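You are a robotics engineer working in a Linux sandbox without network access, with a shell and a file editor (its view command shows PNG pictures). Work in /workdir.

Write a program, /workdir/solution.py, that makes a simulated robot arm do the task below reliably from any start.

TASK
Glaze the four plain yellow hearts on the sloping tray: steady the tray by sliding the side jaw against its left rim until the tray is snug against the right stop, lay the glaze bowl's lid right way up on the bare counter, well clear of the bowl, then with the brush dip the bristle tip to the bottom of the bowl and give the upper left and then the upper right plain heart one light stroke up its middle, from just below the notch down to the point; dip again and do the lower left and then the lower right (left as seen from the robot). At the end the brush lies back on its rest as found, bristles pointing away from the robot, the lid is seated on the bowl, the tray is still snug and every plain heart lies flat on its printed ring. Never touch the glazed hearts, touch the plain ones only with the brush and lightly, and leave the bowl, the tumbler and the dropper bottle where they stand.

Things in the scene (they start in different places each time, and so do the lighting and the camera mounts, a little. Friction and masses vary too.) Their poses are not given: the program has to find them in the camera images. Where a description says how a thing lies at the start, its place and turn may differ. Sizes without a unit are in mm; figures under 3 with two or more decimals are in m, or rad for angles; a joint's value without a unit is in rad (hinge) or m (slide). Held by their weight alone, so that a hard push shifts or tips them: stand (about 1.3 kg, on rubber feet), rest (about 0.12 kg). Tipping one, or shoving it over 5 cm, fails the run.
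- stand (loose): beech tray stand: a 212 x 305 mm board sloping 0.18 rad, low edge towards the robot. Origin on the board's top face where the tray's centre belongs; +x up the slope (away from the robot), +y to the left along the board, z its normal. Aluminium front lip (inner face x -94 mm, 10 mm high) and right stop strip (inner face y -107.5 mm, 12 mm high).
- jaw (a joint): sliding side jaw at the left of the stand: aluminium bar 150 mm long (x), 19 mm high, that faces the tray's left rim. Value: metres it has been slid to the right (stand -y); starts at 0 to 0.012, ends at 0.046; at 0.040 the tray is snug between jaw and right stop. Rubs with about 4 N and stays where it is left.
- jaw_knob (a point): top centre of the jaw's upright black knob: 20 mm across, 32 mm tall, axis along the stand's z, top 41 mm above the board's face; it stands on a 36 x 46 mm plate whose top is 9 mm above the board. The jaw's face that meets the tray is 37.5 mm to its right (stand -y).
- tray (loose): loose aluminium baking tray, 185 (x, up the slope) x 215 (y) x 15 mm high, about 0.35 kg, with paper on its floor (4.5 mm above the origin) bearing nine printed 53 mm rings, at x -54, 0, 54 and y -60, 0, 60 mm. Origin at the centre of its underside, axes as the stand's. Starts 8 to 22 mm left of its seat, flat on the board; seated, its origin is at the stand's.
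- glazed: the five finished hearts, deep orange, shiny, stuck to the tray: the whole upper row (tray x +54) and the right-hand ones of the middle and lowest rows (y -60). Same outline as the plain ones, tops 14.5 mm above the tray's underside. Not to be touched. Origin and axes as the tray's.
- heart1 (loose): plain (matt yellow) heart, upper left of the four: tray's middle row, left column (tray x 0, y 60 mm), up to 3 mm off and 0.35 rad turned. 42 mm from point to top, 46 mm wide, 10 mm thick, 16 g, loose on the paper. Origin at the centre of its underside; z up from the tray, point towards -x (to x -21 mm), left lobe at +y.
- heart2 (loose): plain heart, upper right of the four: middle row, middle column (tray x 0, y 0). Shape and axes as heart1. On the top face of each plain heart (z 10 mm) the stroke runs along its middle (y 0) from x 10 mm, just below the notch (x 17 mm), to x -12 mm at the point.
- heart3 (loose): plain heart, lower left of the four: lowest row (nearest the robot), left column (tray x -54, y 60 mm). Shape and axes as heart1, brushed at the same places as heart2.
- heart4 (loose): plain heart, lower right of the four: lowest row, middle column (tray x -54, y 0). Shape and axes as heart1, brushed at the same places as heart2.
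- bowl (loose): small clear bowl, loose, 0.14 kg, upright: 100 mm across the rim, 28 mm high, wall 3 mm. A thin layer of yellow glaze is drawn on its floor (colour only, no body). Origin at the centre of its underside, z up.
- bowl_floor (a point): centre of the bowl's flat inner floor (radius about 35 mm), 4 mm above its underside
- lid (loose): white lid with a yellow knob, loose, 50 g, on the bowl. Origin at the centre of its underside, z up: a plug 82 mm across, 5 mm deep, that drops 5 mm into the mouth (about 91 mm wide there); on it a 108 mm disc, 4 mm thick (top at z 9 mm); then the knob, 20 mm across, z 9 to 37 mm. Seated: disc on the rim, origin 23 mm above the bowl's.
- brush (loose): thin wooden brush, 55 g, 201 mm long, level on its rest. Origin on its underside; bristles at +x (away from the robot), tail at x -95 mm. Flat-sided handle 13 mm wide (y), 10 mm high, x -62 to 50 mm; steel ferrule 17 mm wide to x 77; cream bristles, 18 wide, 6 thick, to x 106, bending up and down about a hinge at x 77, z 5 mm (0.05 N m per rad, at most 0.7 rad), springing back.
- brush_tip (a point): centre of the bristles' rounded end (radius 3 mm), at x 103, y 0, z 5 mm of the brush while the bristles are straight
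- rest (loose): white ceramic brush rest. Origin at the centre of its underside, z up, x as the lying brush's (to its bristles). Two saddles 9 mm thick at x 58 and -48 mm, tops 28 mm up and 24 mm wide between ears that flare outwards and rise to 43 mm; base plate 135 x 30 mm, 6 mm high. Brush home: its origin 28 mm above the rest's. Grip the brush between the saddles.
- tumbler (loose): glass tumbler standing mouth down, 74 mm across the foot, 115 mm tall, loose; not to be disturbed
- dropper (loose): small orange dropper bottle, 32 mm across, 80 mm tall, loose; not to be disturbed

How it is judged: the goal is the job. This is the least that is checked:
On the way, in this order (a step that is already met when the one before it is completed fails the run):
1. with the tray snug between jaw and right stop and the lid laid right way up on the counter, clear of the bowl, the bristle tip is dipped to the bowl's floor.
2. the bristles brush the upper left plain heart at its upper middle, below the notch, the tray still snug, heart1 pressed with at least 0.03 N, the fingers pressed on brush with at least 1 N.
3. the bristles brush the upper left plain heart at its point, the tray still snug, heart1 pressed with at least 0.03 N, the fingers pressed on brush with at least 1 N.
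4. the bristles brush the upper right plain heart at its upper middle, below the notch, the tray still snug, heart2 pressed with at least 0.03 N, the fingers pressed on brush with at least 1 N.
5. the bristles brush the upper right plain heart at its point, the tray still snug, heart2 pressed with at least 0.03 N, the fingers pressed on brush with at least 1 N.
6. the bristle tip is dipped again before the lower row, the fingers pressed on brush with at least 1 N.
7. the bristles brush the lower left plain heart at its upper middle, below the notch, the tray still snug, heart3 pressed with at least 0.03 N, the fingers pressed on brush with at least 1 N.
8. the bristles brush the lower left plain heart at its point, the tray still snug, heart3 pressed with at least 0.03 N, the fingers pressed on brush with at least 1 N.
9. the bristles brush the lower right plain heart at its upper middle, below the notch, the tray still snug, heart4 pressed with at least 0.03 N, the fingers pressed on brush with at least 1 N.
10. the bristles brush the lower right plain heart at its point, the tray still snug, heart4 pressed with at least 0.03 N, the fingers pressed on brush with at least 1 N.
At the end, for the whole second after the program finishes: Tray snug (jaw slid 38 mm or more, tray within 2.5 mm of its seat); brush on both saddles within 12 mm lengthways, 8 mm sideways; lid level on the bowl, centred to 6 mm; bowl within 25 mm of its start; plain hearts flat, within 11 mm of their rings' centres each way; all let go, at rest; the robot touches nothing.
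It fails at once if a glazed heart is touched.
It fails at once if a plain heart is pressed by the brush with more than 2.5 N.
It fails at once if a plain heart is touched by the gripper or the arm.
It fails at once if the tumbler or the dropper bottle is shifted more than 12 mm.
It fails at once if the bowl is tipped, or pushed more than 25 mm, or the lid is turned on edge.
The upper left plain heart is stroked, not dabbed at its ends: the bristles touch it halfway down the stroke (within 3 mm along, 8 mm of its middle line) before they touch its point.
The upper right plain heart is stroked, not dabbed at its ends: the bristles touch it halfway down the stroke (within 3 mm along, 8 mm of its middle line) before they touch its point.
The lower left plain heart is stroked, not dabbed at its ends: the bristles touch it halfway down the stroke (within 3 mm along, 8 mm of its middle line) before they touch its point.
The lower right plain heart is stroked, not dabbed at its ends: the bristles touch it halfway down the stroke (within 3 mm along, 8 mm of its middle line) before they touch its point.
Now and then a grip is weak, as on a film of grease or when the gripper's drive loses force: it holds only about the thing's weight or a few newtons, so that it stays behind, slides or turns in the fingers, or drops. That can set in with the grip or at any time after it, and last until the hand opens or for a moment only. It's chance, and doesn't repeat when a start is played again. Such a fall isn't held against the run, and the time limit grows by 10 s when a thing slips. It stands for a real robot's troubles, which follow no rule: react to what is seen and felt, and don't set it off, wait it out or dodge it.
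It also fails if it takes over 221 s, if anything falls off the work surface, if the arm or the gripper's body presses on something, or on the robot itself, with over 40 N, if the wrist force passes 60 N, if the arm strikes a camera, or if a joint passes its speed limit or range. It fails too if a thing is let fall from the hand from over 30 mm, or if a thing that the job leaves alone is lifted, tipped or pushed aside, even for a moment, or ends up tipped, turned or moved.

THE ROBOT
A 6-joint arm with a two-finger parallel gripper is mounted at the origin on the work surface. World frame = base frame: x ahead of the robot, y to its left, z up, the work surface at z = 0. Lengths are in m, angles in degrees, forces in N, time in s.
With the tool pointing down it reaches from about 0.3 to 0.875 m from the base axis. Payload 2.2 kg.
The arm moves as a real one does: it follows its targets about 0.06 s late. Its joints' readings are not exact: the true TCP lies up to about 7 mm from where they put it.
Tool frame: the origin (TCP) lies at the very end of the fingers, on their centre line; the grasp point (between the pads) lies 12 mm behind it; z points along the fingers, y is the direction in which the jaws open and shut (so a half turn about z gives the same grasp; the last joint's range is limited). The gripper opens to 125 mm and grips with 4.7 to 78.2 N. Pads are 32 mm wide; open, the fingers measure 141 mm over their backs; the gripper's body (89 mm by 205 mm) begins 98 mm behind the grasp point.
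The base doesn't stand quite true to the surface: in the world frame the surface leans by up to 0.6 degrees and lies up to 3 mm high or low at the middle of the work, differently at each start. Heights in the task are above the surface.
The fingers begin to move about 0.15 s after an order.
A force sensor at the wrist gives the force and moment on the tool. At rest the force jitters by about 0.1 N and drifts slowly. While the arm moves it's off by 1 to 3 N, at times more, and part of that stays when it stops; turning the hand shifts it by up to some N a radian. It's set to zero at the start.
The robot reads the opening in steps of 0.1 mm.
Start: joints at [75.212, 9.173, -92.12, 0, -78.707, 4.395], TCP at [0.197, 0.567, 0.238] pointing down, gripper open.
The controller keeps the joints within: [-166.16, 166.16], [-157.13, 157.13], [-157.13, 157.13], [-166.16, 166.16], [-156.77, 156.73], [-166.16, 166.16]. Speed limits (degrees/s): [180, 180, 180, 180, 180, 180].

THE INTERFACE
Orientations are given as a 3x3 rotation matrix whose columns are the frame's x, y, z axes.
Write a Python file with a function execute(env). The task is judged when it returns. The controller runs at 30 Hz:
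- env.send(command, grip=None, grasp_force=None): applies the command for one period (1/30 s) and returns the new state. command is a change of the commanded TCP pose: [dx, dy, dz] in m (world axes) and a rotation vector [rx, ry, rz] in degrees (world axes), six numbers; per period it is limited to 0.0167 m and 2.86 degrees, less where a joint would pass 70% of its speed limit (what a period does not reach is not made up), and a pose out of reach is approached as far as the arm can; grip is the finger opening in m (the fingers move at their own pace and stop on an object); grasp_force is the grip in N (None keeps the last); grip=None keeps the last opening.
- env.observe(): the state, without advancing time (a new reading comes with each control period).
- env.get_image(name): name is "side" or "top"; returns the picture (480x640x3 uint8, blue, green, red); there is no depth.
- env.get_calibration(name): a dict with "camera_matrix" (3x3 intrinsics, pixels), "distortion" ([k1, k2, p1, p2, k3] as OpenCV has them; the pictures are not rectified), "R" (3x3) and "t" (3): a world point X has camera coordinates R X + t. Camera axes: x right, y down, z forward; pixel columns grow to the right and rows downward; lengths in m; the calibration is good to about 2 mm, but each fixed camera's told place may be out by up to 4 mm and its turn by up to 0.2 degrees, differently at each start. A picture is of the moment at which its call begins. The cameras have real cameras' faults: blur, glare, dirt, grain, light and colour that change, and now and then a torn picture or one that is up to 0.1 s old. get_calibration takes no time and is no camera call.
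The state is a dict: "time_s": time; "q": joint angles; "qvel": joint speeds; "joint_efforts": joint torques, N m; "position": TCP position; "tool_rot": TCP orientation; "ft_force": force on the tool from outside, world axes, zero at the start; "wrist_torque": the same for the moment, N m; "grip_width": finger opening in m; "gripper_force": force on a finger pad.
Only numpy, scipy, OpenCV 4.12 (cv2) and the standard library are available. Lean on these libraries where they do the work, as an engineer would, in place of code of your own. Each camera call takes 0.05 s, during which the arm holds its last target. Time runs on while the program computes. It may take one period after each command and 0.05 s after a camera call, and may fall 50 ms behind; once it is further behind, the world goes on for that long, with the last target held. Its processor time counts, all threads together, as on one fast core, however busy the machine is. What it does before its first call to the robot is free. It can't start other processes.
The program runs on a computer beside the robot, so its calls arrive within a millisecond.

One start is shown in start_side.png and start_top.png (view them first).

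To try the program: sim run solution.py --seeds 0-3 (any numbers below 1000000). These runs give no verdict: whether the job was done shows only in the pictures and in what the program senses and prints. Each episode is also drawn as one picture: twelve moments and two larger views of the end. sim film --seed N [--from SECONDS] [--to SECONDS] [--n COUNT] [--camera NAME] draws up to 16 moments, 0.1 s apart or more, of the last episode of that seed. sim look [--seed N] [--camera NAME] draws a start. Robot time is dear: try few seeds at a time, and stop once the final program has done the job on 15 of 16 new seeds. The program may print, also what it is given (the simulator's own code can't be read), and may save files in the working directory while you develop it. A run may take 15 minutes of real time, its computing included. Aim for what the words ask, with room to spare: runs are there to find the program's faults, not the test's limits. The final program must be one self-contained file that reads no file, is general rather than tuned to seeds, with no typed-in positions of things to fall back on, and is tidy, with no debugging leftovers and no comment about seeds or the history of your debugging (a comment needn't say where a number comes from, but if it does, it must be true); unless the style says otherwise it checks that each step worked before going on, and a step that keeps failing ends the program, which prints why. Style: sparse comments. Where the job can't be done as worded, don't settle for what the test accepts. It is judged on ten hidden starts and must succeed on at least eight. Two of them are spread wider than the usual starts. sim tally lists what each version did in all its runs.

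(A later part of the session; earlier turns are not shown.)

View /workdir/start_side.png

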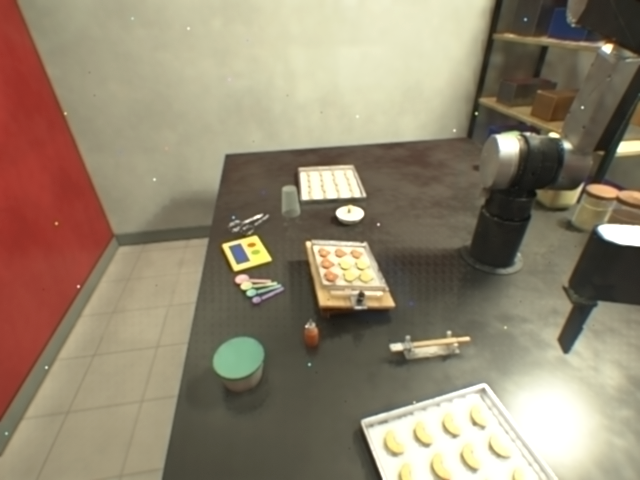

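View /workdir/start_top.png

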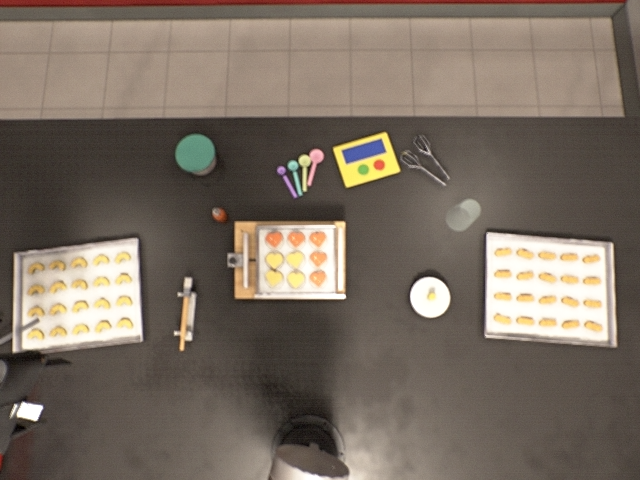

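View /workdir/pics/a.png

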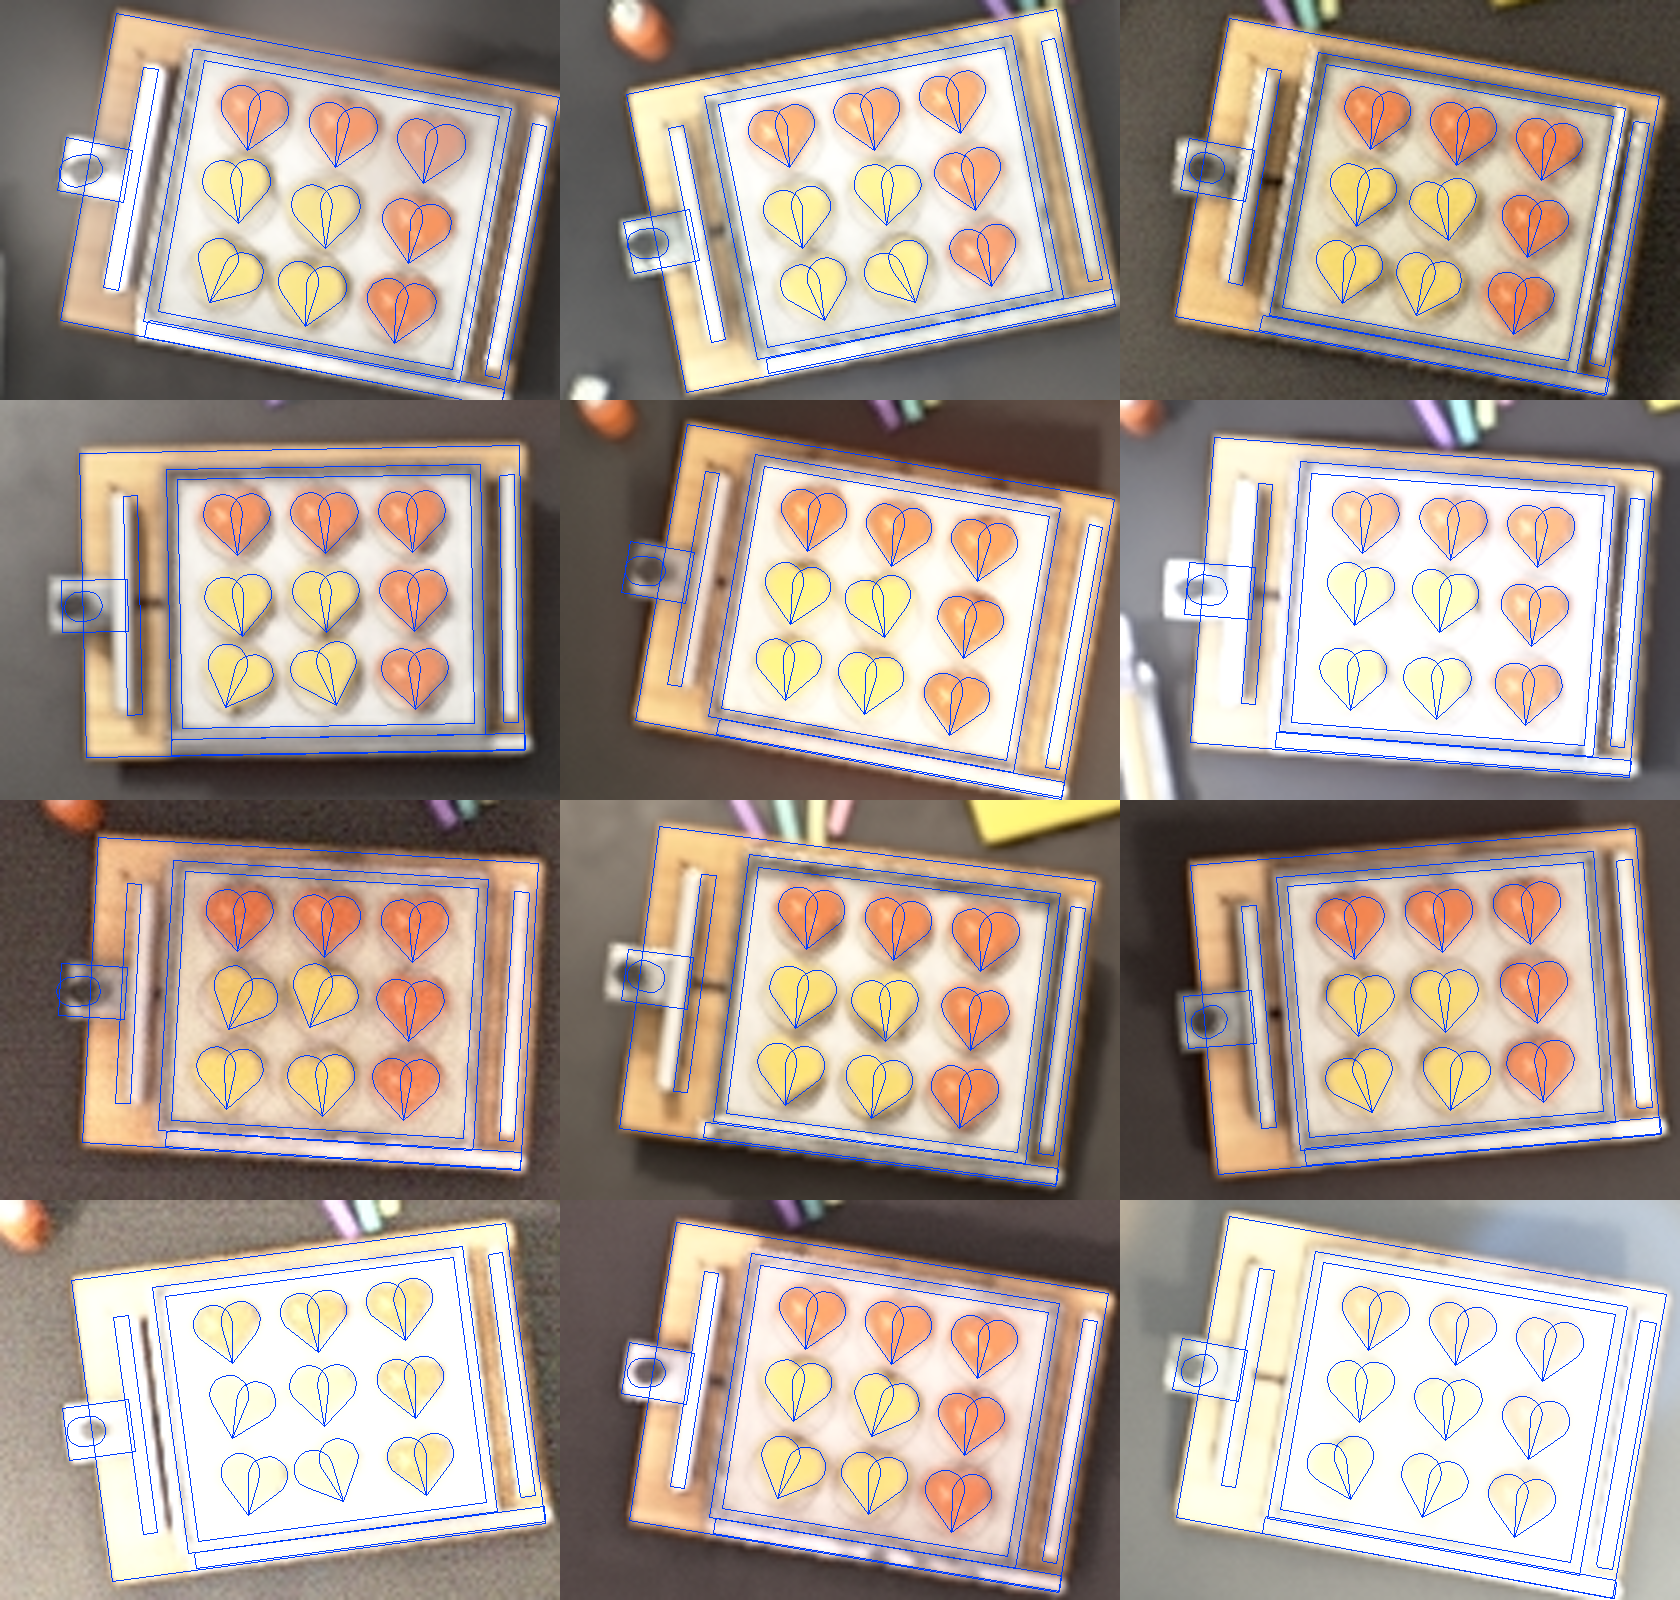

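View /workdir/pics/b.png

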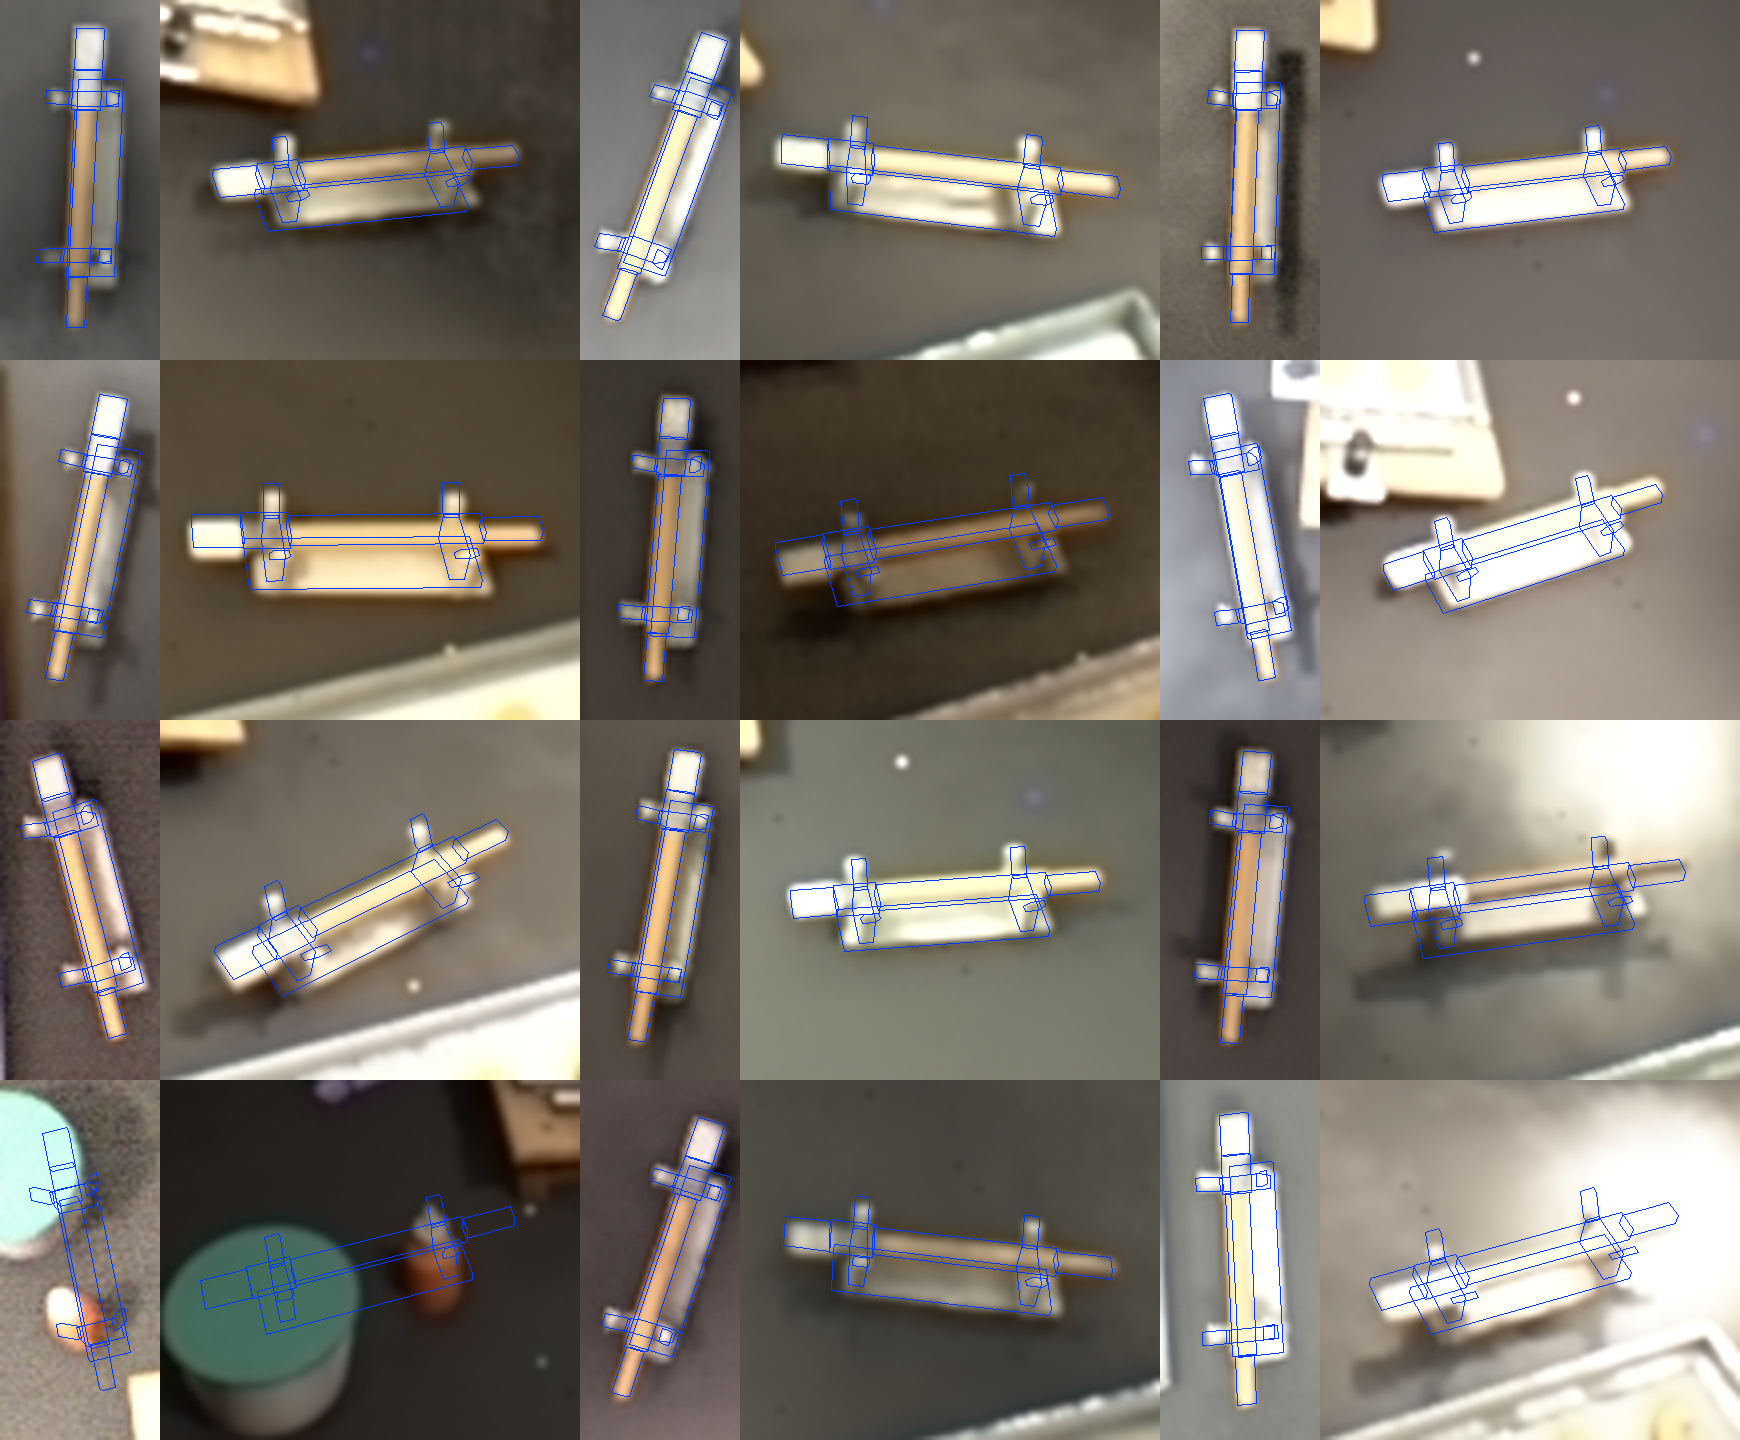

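```bash
cd /workdir; cat > t2.py <<'E'
exec(open('t1.py').read().split("if __name__")[0])
G=[];J=[];Hh=[];RR=[];av=[];avj=[]
from vis0 import ortho
for i in (0,1,2,3,4,6,7,8,10):
    e=Env(i);top,side=Camera(e,'top'),Camera(e,'side');top.shoot(8);side.shoot(8)
    s=find_stand(top);T=stand_pose(*s[:3]);tray=T@pose(0,s[3]);H=fit_hearts(top,tray,[(x,y,0) for x,y in PLAIN])
    def m(bx0,bx1,by0,by1,px0,px1,py0,py1,gx,gy,tx,ty,sx,lip):
        return placed(T,solid("board", rect(bx0,bx1,by0,by1), -12, 0)+[("stop", prism(rect(-85, 85, sx-10, sx), 0, 12)),("lip", prism(rect(lip-10, lip, -122, 122), 0, 10))]+placed(pose(0,KNOB_Y-s[4]),JAW))+placed(tray,placed(pose(tx,ty),TRAY[:1])+[("paper", prism(rect(px0,px1,py0,py1), 6))]+placed(pose(gx,gy),GLAZED_HEARTS)+tray_model(H)[2+len(GLAZED_HEARTS):])
    G.append(fit([top],m,(-106,106,-122,183,-86,86,-101,101,0,0,0,0,-107.5,-94),[1]*14,rounds=3)[0])
    def m(j,x,a,b,c):
        return placed(T,BOARD+placed(pose(x,KNOB_Y-j),solid("bar", rect(-75, 75, -37.5, a), 0, 19) + solid("plate", rect(-c, c, -28, b), 3, 9)+ [("knob", prism(circle(0, 0, 10), 9, 41))]))+placed(tray,TRAY)
    J.append(fit([top],m,(s[4],0,-27.5,18,18),[1]*5,focus=lambda *a:m(*a)[2:-2],rounds=4)[0])
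    class C: proj=staticmethod(top.project)
    g=np.arange(35,-35,-.25)
    for x,y in GLAZED: av.append(ortho(C,top.image,apply(tray,(x,y,13)),tray[:3,:3],g,g))
    for x,y,a in H: 
        Q=tray@pose(x,y,13,a);avj.append(ortho(C,top.image,Q[:3,3],Q[:3,:3],g,g))
print(np.array(G),np.median(G,0));print(np.array(J))
o=[]
for a in (av,avj):
  a=np.mean(a,0)
  for im in (a,np.dstack([(a[...,2]-a[...,0])/a.mean(2)]*3)):
    im=cv2.resize(cv2.normalize(im,None,0,255,cv2.NORM_MINMAX).astype(np.uint8),None,fx=1.5,fy=1.5)
    for n,p in PLAIN_HEART[2:]: cv2.polylines(im,[cv2.convexHull(((35-p[:,1::-1])*6).astype(np.int32))],True,(255,0,0))
    o.append(im)
cv2.imwrite('pics/a.png',np.hstack(o))
E
export OMP_NUM_THREADS=1 OPENBLAS_NUM_THREADS=1; python3 t2.py
```

View /workdir/pics/a.png

```text
[[-106.61  107.42 -120.85  183.88  -85.23   87.32 -107.64  102.66    1.96   -0.28   -0.38    5.7  -107.88  -94.71]
 [-107.7   107.4  -123.21  182.63  -86.56   89.27 -101.68  103.32    0.72   -0.49   -1.24    1.22 -107.51  -95.3 ]
 [-106.58  106.83 -121.54  183.    -88.04   87.78 -108.71  100.83   -0.63   -0.25    1.76   -1.45 -107.3   -92.48]
 [-106.51  108.52 -120.64  182.5   -88.49   84.77 -102.45  102.36   -0.44   -0.25    1.55    1.03 -108.65  -94.59]
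 [-107.98  105.15 -124.74  183.13  -86.18   88.81 -104.14  102.46    2.03    0.51    1.32    8.74 -106.38  -95.17]
 [-108.02  107.38 -124.36  183.64  -85.77   83.13 -103.68  102.14    2.52    0.7     3.45    1.71 -107.21  -94.19]
 [-105.94  108.79 -120.99  182.87  -93.72   82.79 -102.87  104.12   -0.36   -0.31   -1.16    0.65 -107.22  -94.46]
 [-107.82  107.5  -124.34  184.88  -85.12   85.55 -101.81  101.48    2.2     0.21   -1.3    -0.04 -107.24  -93.96]
 [-107.54  107.24 -122.93  183.96  -84.99   89.55 -101.45  103.25    1.27   -0.86    1.1     0.06 -107.83  -95.62]] [-107.54  107.4  -122.93  183.13  -86.18   87.32 -102.87  102.46    1.27   -0.25    1.1     1.03 -107.3   -94.59]
[[  4.04   0.   -27.47  17.24  18.18]
 [  4.12  -0.68 -24.22  21.25  19.35]
 [  8.63  -1.15 -20.    24.51  18.32]
 [ 10.27  -1.59 -29.26  14.73  16.52]
 [ -1.28   0.17 -33.15  13.91  18.26]
 [  1.88  -0.6   -5.61  12.67  20.  ]
 [  9.68   0.07 -30.74  14.21  17.8 ]
 [  8.53  -0.16 -26.13  21.85  18.39]
 [  6.77   0.06 -22.3   22.81  18.98]]
```

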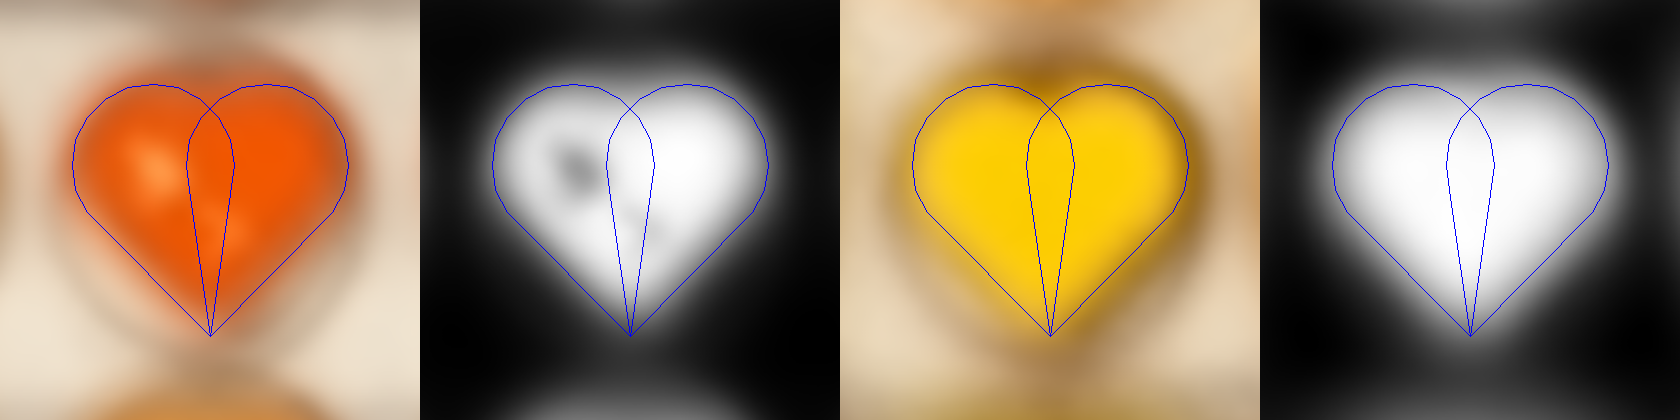

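```bash
cd /workdir; python3 - <<'E'
s=open('part1.py').read()
s=s.replace("rect(-106, 106, -122, 183), -12","rect(-106.5, 106.5, -122, 183), -12")
s=s.replace("rect(-86, 86, -101, 101)","rect(-87, 87, -102, 102)")
s=s.replace('rect(-75, 75, -37.5, -27.5), 0, 19) + solid("plate", rect(-18, 18, -28, 18)','rect(-75, 75, -37.5, -26), 0, 19) + solid("plate", rect(-18, 18, -26, 20)')
s=s.replace("rect(-62.5, 72.5, -15, 15)","rect(-67.5, 67.5, -15, 15)")
s=s.replace("s * 21, s * 25), 43","s * 20, s * 24), 43")
a=s.index("class Plan:");b=s.index("    @classmethod\n    def peak")
s=s[:a]+'''def warmth(bgr):
    """How yellow or orange a picture is, whatever the shadows."""
    return 100 * (bgr[..., 2] - bgr[..., 0]) / (bgr.mean(-1) + 40)


class Plan:
    """The counter within reach as seen straight from above, on a level plane at a given height."""
    CELL = 3.0
    GRID = np.stack(np.meshgrid(np.arange(0, 900, CELL), np.arange(-720, 720, CELL), indexing="ij"), -1)

    def __init__(self, camera, height):
        points = np.dstack([self.GRID, np.full(self.GRID.shape[:2], height)])
        self.bgr = cv2.remap(camera.image, camera.project(points).astype(np.float32), None, cv2.INTER_LINEAR,
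                             borderMode=cv2.BORDER_REPLICATE)
        self.light, self.warmth = self.bgr.mean(2), warmth(self.bgr)

    @classmethod
    def template(cls, parts, shades, half_length, half_width):
        half = (np.array([half_length, half_width]) / cls.CELL).astype(int)
        out = np.zeros(4 * (2 * half + 1), np.float32)
        for name, points in parts:
            cells = (points[:, :2] / cls.CELL + half + 0.5) * 4 - 0.5
            cv2.fillConvexPoly(out, cv2.convexHull(np.rint(cells[:, ::-1]).astype(np.int32)), shades.get(name, 0.0))
        return cv2.GaussianBlur(cv2.resize(out, None, fx=0.25, fy=0.25, interpolation=cv2.INTER_AREA), (0, 0), 0.8)

    @staticmethod
    def match(feature, template, yaw=0.0):
        """Correlation of the template, turned by yaw, about each cell."""
        h, w = feature.shape
        side = int(np.hypot(h, w))
        size = np.array([[abs(np.cos(yaw)), abs(np.sin(yaw))], [abs(np.sin(yaw)), abs(np.cos(yaw))]]) @ (w, h)
        size = np.minimum(size, side).astype(int)
        M = cv2.getRotationMatrix2D((w / 2, h / 2), -np.degrees(yaw), 1)
        M[:, 2] += (size - (w, h)) / 2
        turned = cv2.warpAffine(feature, M, size, borderMode=cv2.BORDER_REFLECT)
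        grain = np.indices(turned.shape, np.float32)[1] % 2 * 2
        score = cv2.matchTemplate(turned + grain, template, cv2.TM_CCOEFF_NORMED)
        M[:, 2] -= np.array(template.shape[::-1]) // 2
        return cv2.warpAffine(score, M, (w, h), flags=cv2.INTER_LINEAR | cv2.WARP_INVERSE_MAP)

'''+s[b:]
s=s.replace('''        side = int(np.hypot(h, w))
        size = np.array([[abs(np.cos(yaw)), abs(np.sin(yaw))], [abs(np.sin(yaw)), abs(np.cos(yaw))]]) @ (w, h)
        size = np.minimum(size, side).astype(int)
''','''        size = (np.abs(pose(yaw=yaw)[:2, :2]) @ (w, h)).astype(int)
''').replace("        grain = np","        # A faint pattern keeps blank areas from correlating with anything.\n        grain = np")
s=s.replace("def __init__(self, camera, parts, focus, margin, backdrop=None):","def __init__(self, camera, parts, focus, margin=4, hidden=(), backdrop=None, by_warmth=False):")
s=s.replace('''        mask = np.zeros((self.h, self.w), np.uint8)
        for outline in outlines:
            cv2.fillConvexPoly(mask, cv2.convexHull(np.rint(outline - self.origin).astype(np.int32)), 1)
        self.mask = cv2.dilate(mask, cv2.getStructuringElement(cv2.MORPH_ELLIPSE, (2 * margin + 1,) * 2)) > 0
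        self.pixels = camera.image[window][self.mask].astype(float)
''','''        self.mask = self.region(focus, margin) & ~self.region(hidden, 1)
        self.pixels = camera.image[window][self.mask].astype(float)
        if by_warmth:
            self.pixels = 3 * warmth(self.pixels)[:, None]
''').replace('''        outlines = [camera.project(points) for _, points in focus]
        corners = np.vstack(outlines)
''','''        corners = camera.project(np.vstack([points for _, points in focus]))
''').replace('''    def coverage(''','''    def region(self, parts, margin):
        mask = np.zeros((self.h, self.w), np.uint8)
        for _, points in parts:
            outline = np.rint(self.camera.project(points) - self.origin).astype(np.int32)
            cv2.fillConvexPoly(mask, cv2.convexHull(outline), 1)
        return cv2.dilate(mask, cv2.getStructuringElement(cv2.MORPH_ELLIPSE, (2 * margin + 1,) * 2)) > 0

    def coverage(''')
a=s.index("def fit(")
s=s[:a]+'''def fit(cameras, model, start, steps, focus=None, rounds=3, backdrops=None, **options):
    """Adjust a model's parameters until it looks like the pictures; steps are about a third of a pixel."""
    values, steps = np.array(start, float), np.array(steps, float)
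    for _ in range(rounds):
        parts = model(*values)
        patches = [Patch(c, parts, focus(*values) if focus else parts, backdrop=backdrops and backdrops[c.name],
                         **options) for c in cameras]
        for patch in patches:
            patch.reweigh(parts)

        def residual(u):
            parts = model(*(values + u * steps))
            return np.concatenate([patch.residual(parts) for patch in patches])

        def jacobian(u):
            return np.array([residual(u + d) - residual(u - d) for d in np.eye(len(u))]).T / 2

        best = least_squares(residual, np.zeros(len(values)), jacobian, x_scale=6.0, ftol=1e-3, max_nfev=7)
        residual(best.x)
        values = values + best.x * steps
    return values, patches
'''
s=s.replace("FINE = 4","FINE = 5")
open('part1.py','w').write(s)
s=open('part2.py').read()
s=s.replace('''    hearts = tray_model([(x, y, 0) for x, y in PLAIN])
    score, x, y, yaw = max(
        (*plan.peak(plan.match(plan.warmth, plan.template(hearts, {"glazed": 1.0, "plain": 0.7}, yaw, 88))), yaw)
        for yaw in np.arange(-0.72, 0.73, 0.06))
''','''    hearts = plan.template(tray_model([(x, y, 0) for x, y in PLAIN]), {"glazed": 1.0, "plain": 0.7}, 84, 96)
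    score, x, y, yaw = max((*plan.peak(plan.match(plan.warmth, hearts, yaw)), yaw)
                           for yaw in np.arange(-0.72, 0.73, 0.06))
''').replace("focus, margin=2)","focus, margin=2, by_warmth=True)").replace("margin=1, rounds=4)","margin=1, rounds=4, by_warmth=True)").replace(", rounds=3)",")").replace('{"disc": 1.0}, 0, 66','{"disc": 1.0}, 66, 66')
s=s[:s.index("def search_brush")]+'''def search_brush(cameras, height, yaws, allowed):
    """Score, x, y and yaw of the best match for a brush lying level at about the given height."""
    shape = Plan.template(BRUSH, {"wood": 0.8, "ferrule": 0.7, "bristles": 1.0}, 120, 21)
    wood = Plan.template(BRUSH, {"wood": 1.0, "bristles": 0.1}, 120, 21)
    plans = [Plan(camera, height + 5) for camera in cameras]
    found = []
    for yaw in yaws:
        scores = [p.match(p.light, shape, yaw) + p.match(cv2.blur(p.warmth, (3, 3)), wood, yaw) for p in plans]
        score = scores[0] + sum(cv2.dilate(s, np.ones((5, 7))) for s in scores[1:])
        found.append((*Plan.peak(score * allowed / (2 * len(plans))), yaw))
    return max(found)
'''
open('part2.py','w').write(s)
s=open('t1.py').read()
s=s.replace("search_brush(Plan(top,35),","search_brush([top,side],28,").replace("b2,_=fit","b0=search_brush([top,side],28,np.arange(-.75,.76,.06),(Plan.distance(s)>150)&(Plan.distance(b[1:3])>70));print('second',np.array(b0));tk();b2,_=fit")
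open('t1.py','w').write(s)
E
export OMP_NUM_THREADS=1 OPENBLAS_NUM_THREADS=1; python3 t1.py
```

```text
second [  0.31 753.   324.     0.63]
0 [471.58  32.02 -11.14  15.9    5.17] [ 3.29 -4.26] [ 561.68 -310.28] [  0.66 387.   297.    -0.03] [386.23 296.79  -0.42] [-2.14 -2.63  1.15] [0.81 0.22 0.08 0.06 0.91 0.94 0.05]
     [ 4.89  1.54  0.28 -1.69  1.29  0.19  1.42 -0.81 -0.34 -1.16  1.21  0.05]
second [   0.31  861.   -222.      0.33]
1 [592.89 118.18  10.3   19.92   3.36] [-3.66 -4.91] [ 618.77 -317.44] [  0.59 369.   378.    -0.33] [367.12 377.47 -18.69] [ 0.92 -2.53  1.14] [0.76 0.22 0.1  0.06 0.94 0.87 0.07]
     [-2.7   0.88 -0.07  1.61 -1.86 -0.25  0.1  -1.97  0.17 -0.54 -0.1   0.37]
second [  0.36 354.   258.    -0.03]
2 [582.75 -81.16  -9.43   8.07   8.66] [-0.84  2.6 ] [ 449.02 -324.68] [  0.62 426.   261.     0.03] [425.27 260.61   1.31] [-0.52 -1.27  0.27] [0.82 0.2  0.08 0.06 0.88 0.85 0.05]
     [ 0.53  1.99 -0.07  0.13  1.57  0.24  0.39  1.53 -0.15 -1.27  4.54 -0.12]
second [  0.34 381.   417.    -0.21]
3 [559.49 -16.73   2.01  13.47   5.09] [ 1.84 -0.39] [ 458.79 -355.5 ] [  0.59 450.   405.    -0.15] [449.1  406.33  -7.52] [ 0.65  3.51 -0.04] [0.69 0.22 0.07 0.07 0.88 0.93 0.06]
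     [-3.59 -0.42 -0.05 -0.83  1.21 -0.13 -0.24  1.29 -0.31  2.17 -0.78  0.22]
second [  0.32 414.   399.    -0.03]
4 [559.65  17.9   -9.63  21.45  -3.26] [-3.38 -2.7 ] [ 491.83 -311.72] [  0.66 486.   399.    -0.03] [486.96 397.03  -0.6 ] [-1.46  1.98  1.58] [1.17 0.21 0.08 0.06 0.87 0.91 0.06]
     [ 1.73  2.02 -0.01  3.27  2.99  0.37  3.84 -1.72  0.13  4.47  1.02  0.03]
second [  0.34 414.   240.     0.15]
5 [585.48  27.76  -5.27  11.55  13.  ] [-1.26  0.08] [ 503.94 -315.2 ] [  0.51 483.   255.     0.21] [484.61 256.9   11.6 ] [-1.3  -3.18  0.85] [1.1  0.34 0.06 0.06 0.94 0.9  0.06]
     [ 5.13 -0.09 -0.08  4.42  1.62 -0.08  1.28  0.39  0.01 -0.76  2.2   0.1 ]
second [  0.35 366.   390.     0.33]
6 [571.47 101.1   -2.65  18.63   1.86] [-1.56 -4.14] [ 474.03 -315.34] [  0.62 432.   414.     0.33] [430.98 410.91  18.31] [0.2  3.32 0.52] [0.71 0.23 0.09 0.07 0.92 0.89 0.07]
     [-0.78 -3.45 -0.35  4.82  2.06 -0.28 -0.22  2.38  0.07 -0.73 -2.1   0.17]
second [  0.33 354.   303.    -0.09]
7 [607.38 -50.53  -6.18   8.52  12.86] [-2.35 -1.09] [ 601.   -307.13] [  0.63 426.   297.    -0.09] [429.13 296.05  -5.76] [ 0.73 -2.55  0.45] [0.91 0.23 0.08 0.07 0.92 0.91 0.07]
     [-1.37 -1.45 -0.18 -1.2   0.61  0.38  0.61  0.09 -0.15 -2.5  -0.06 -0.25]
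second [   0.3   867.   -234.      0.27]
8 [545.15 -52.15   6.55  17.27   9.44] [-0.02 -2.52] [ 534.19 -382.03] [  0.56 483.   363.    -0.03] [483.74 362.18  -0.93] [-2.54 -2.9   1.66] [0.84 0.21 0.08 0.07 0.91 0.92 0.06]
     [ 1.76 -1.21 -0.19 -0.73  2.11 -0.15  2.51  1.66  0.27 -1.29 -0.27 -0.34]
second [  0.27 762.   318.     0.75]
9 [591.31  41.6    6.31  17.87   5.35] [3.44 3.85] [ 440.97 -336.04] [  0.51 423.   375.    -0.27] [428.36 374.77 -16.16] [-0.01 -3.41  1.12] [0.83 0.2  0.1  0.06 0.99 0.93 0.06]
     [ 1.75 -1.03 -0.39  2.71  0.8  -0.07  2.14 -2.86 -0.27  2.75  3.34  0.29]
second [  0.35 399.   396.    -0.21]
10 [568.45 -48.64  -8.12  18.45   4.97] [ 1.9  -0.55] [ 517.05 -279.56] [  0.7  468.   381.    -0.27] [470.18 379.09 -14.59] [-2.17 -0.51  1.44] [0.78 0.19 0.08 0.07 0.92 0.9  0.07]
     [ 3.88  1.25  0.07  1.52  1.26 -0.23  2.04 -2.36 -0.22  1.83 -1.2   0.02]
second [   0.33  864.   -234.      0.27]
11 [461.37 -97.49 -10.71  12.4   -0.66] [-10.02  -0.29] [ 480.77 -335.96] [  0.44 375.   411.     0.09] [375.83 408.79   5.95] [-1.29  1.08  1.7 ] [0.88 0.25 0.09 0.06 1.01 0.95 0.06]
     [ 4.11 -0.    0.14  2.52 -0.12  0.12  3.9   2.47  0.43  2.19  1.25 -0.12]
```

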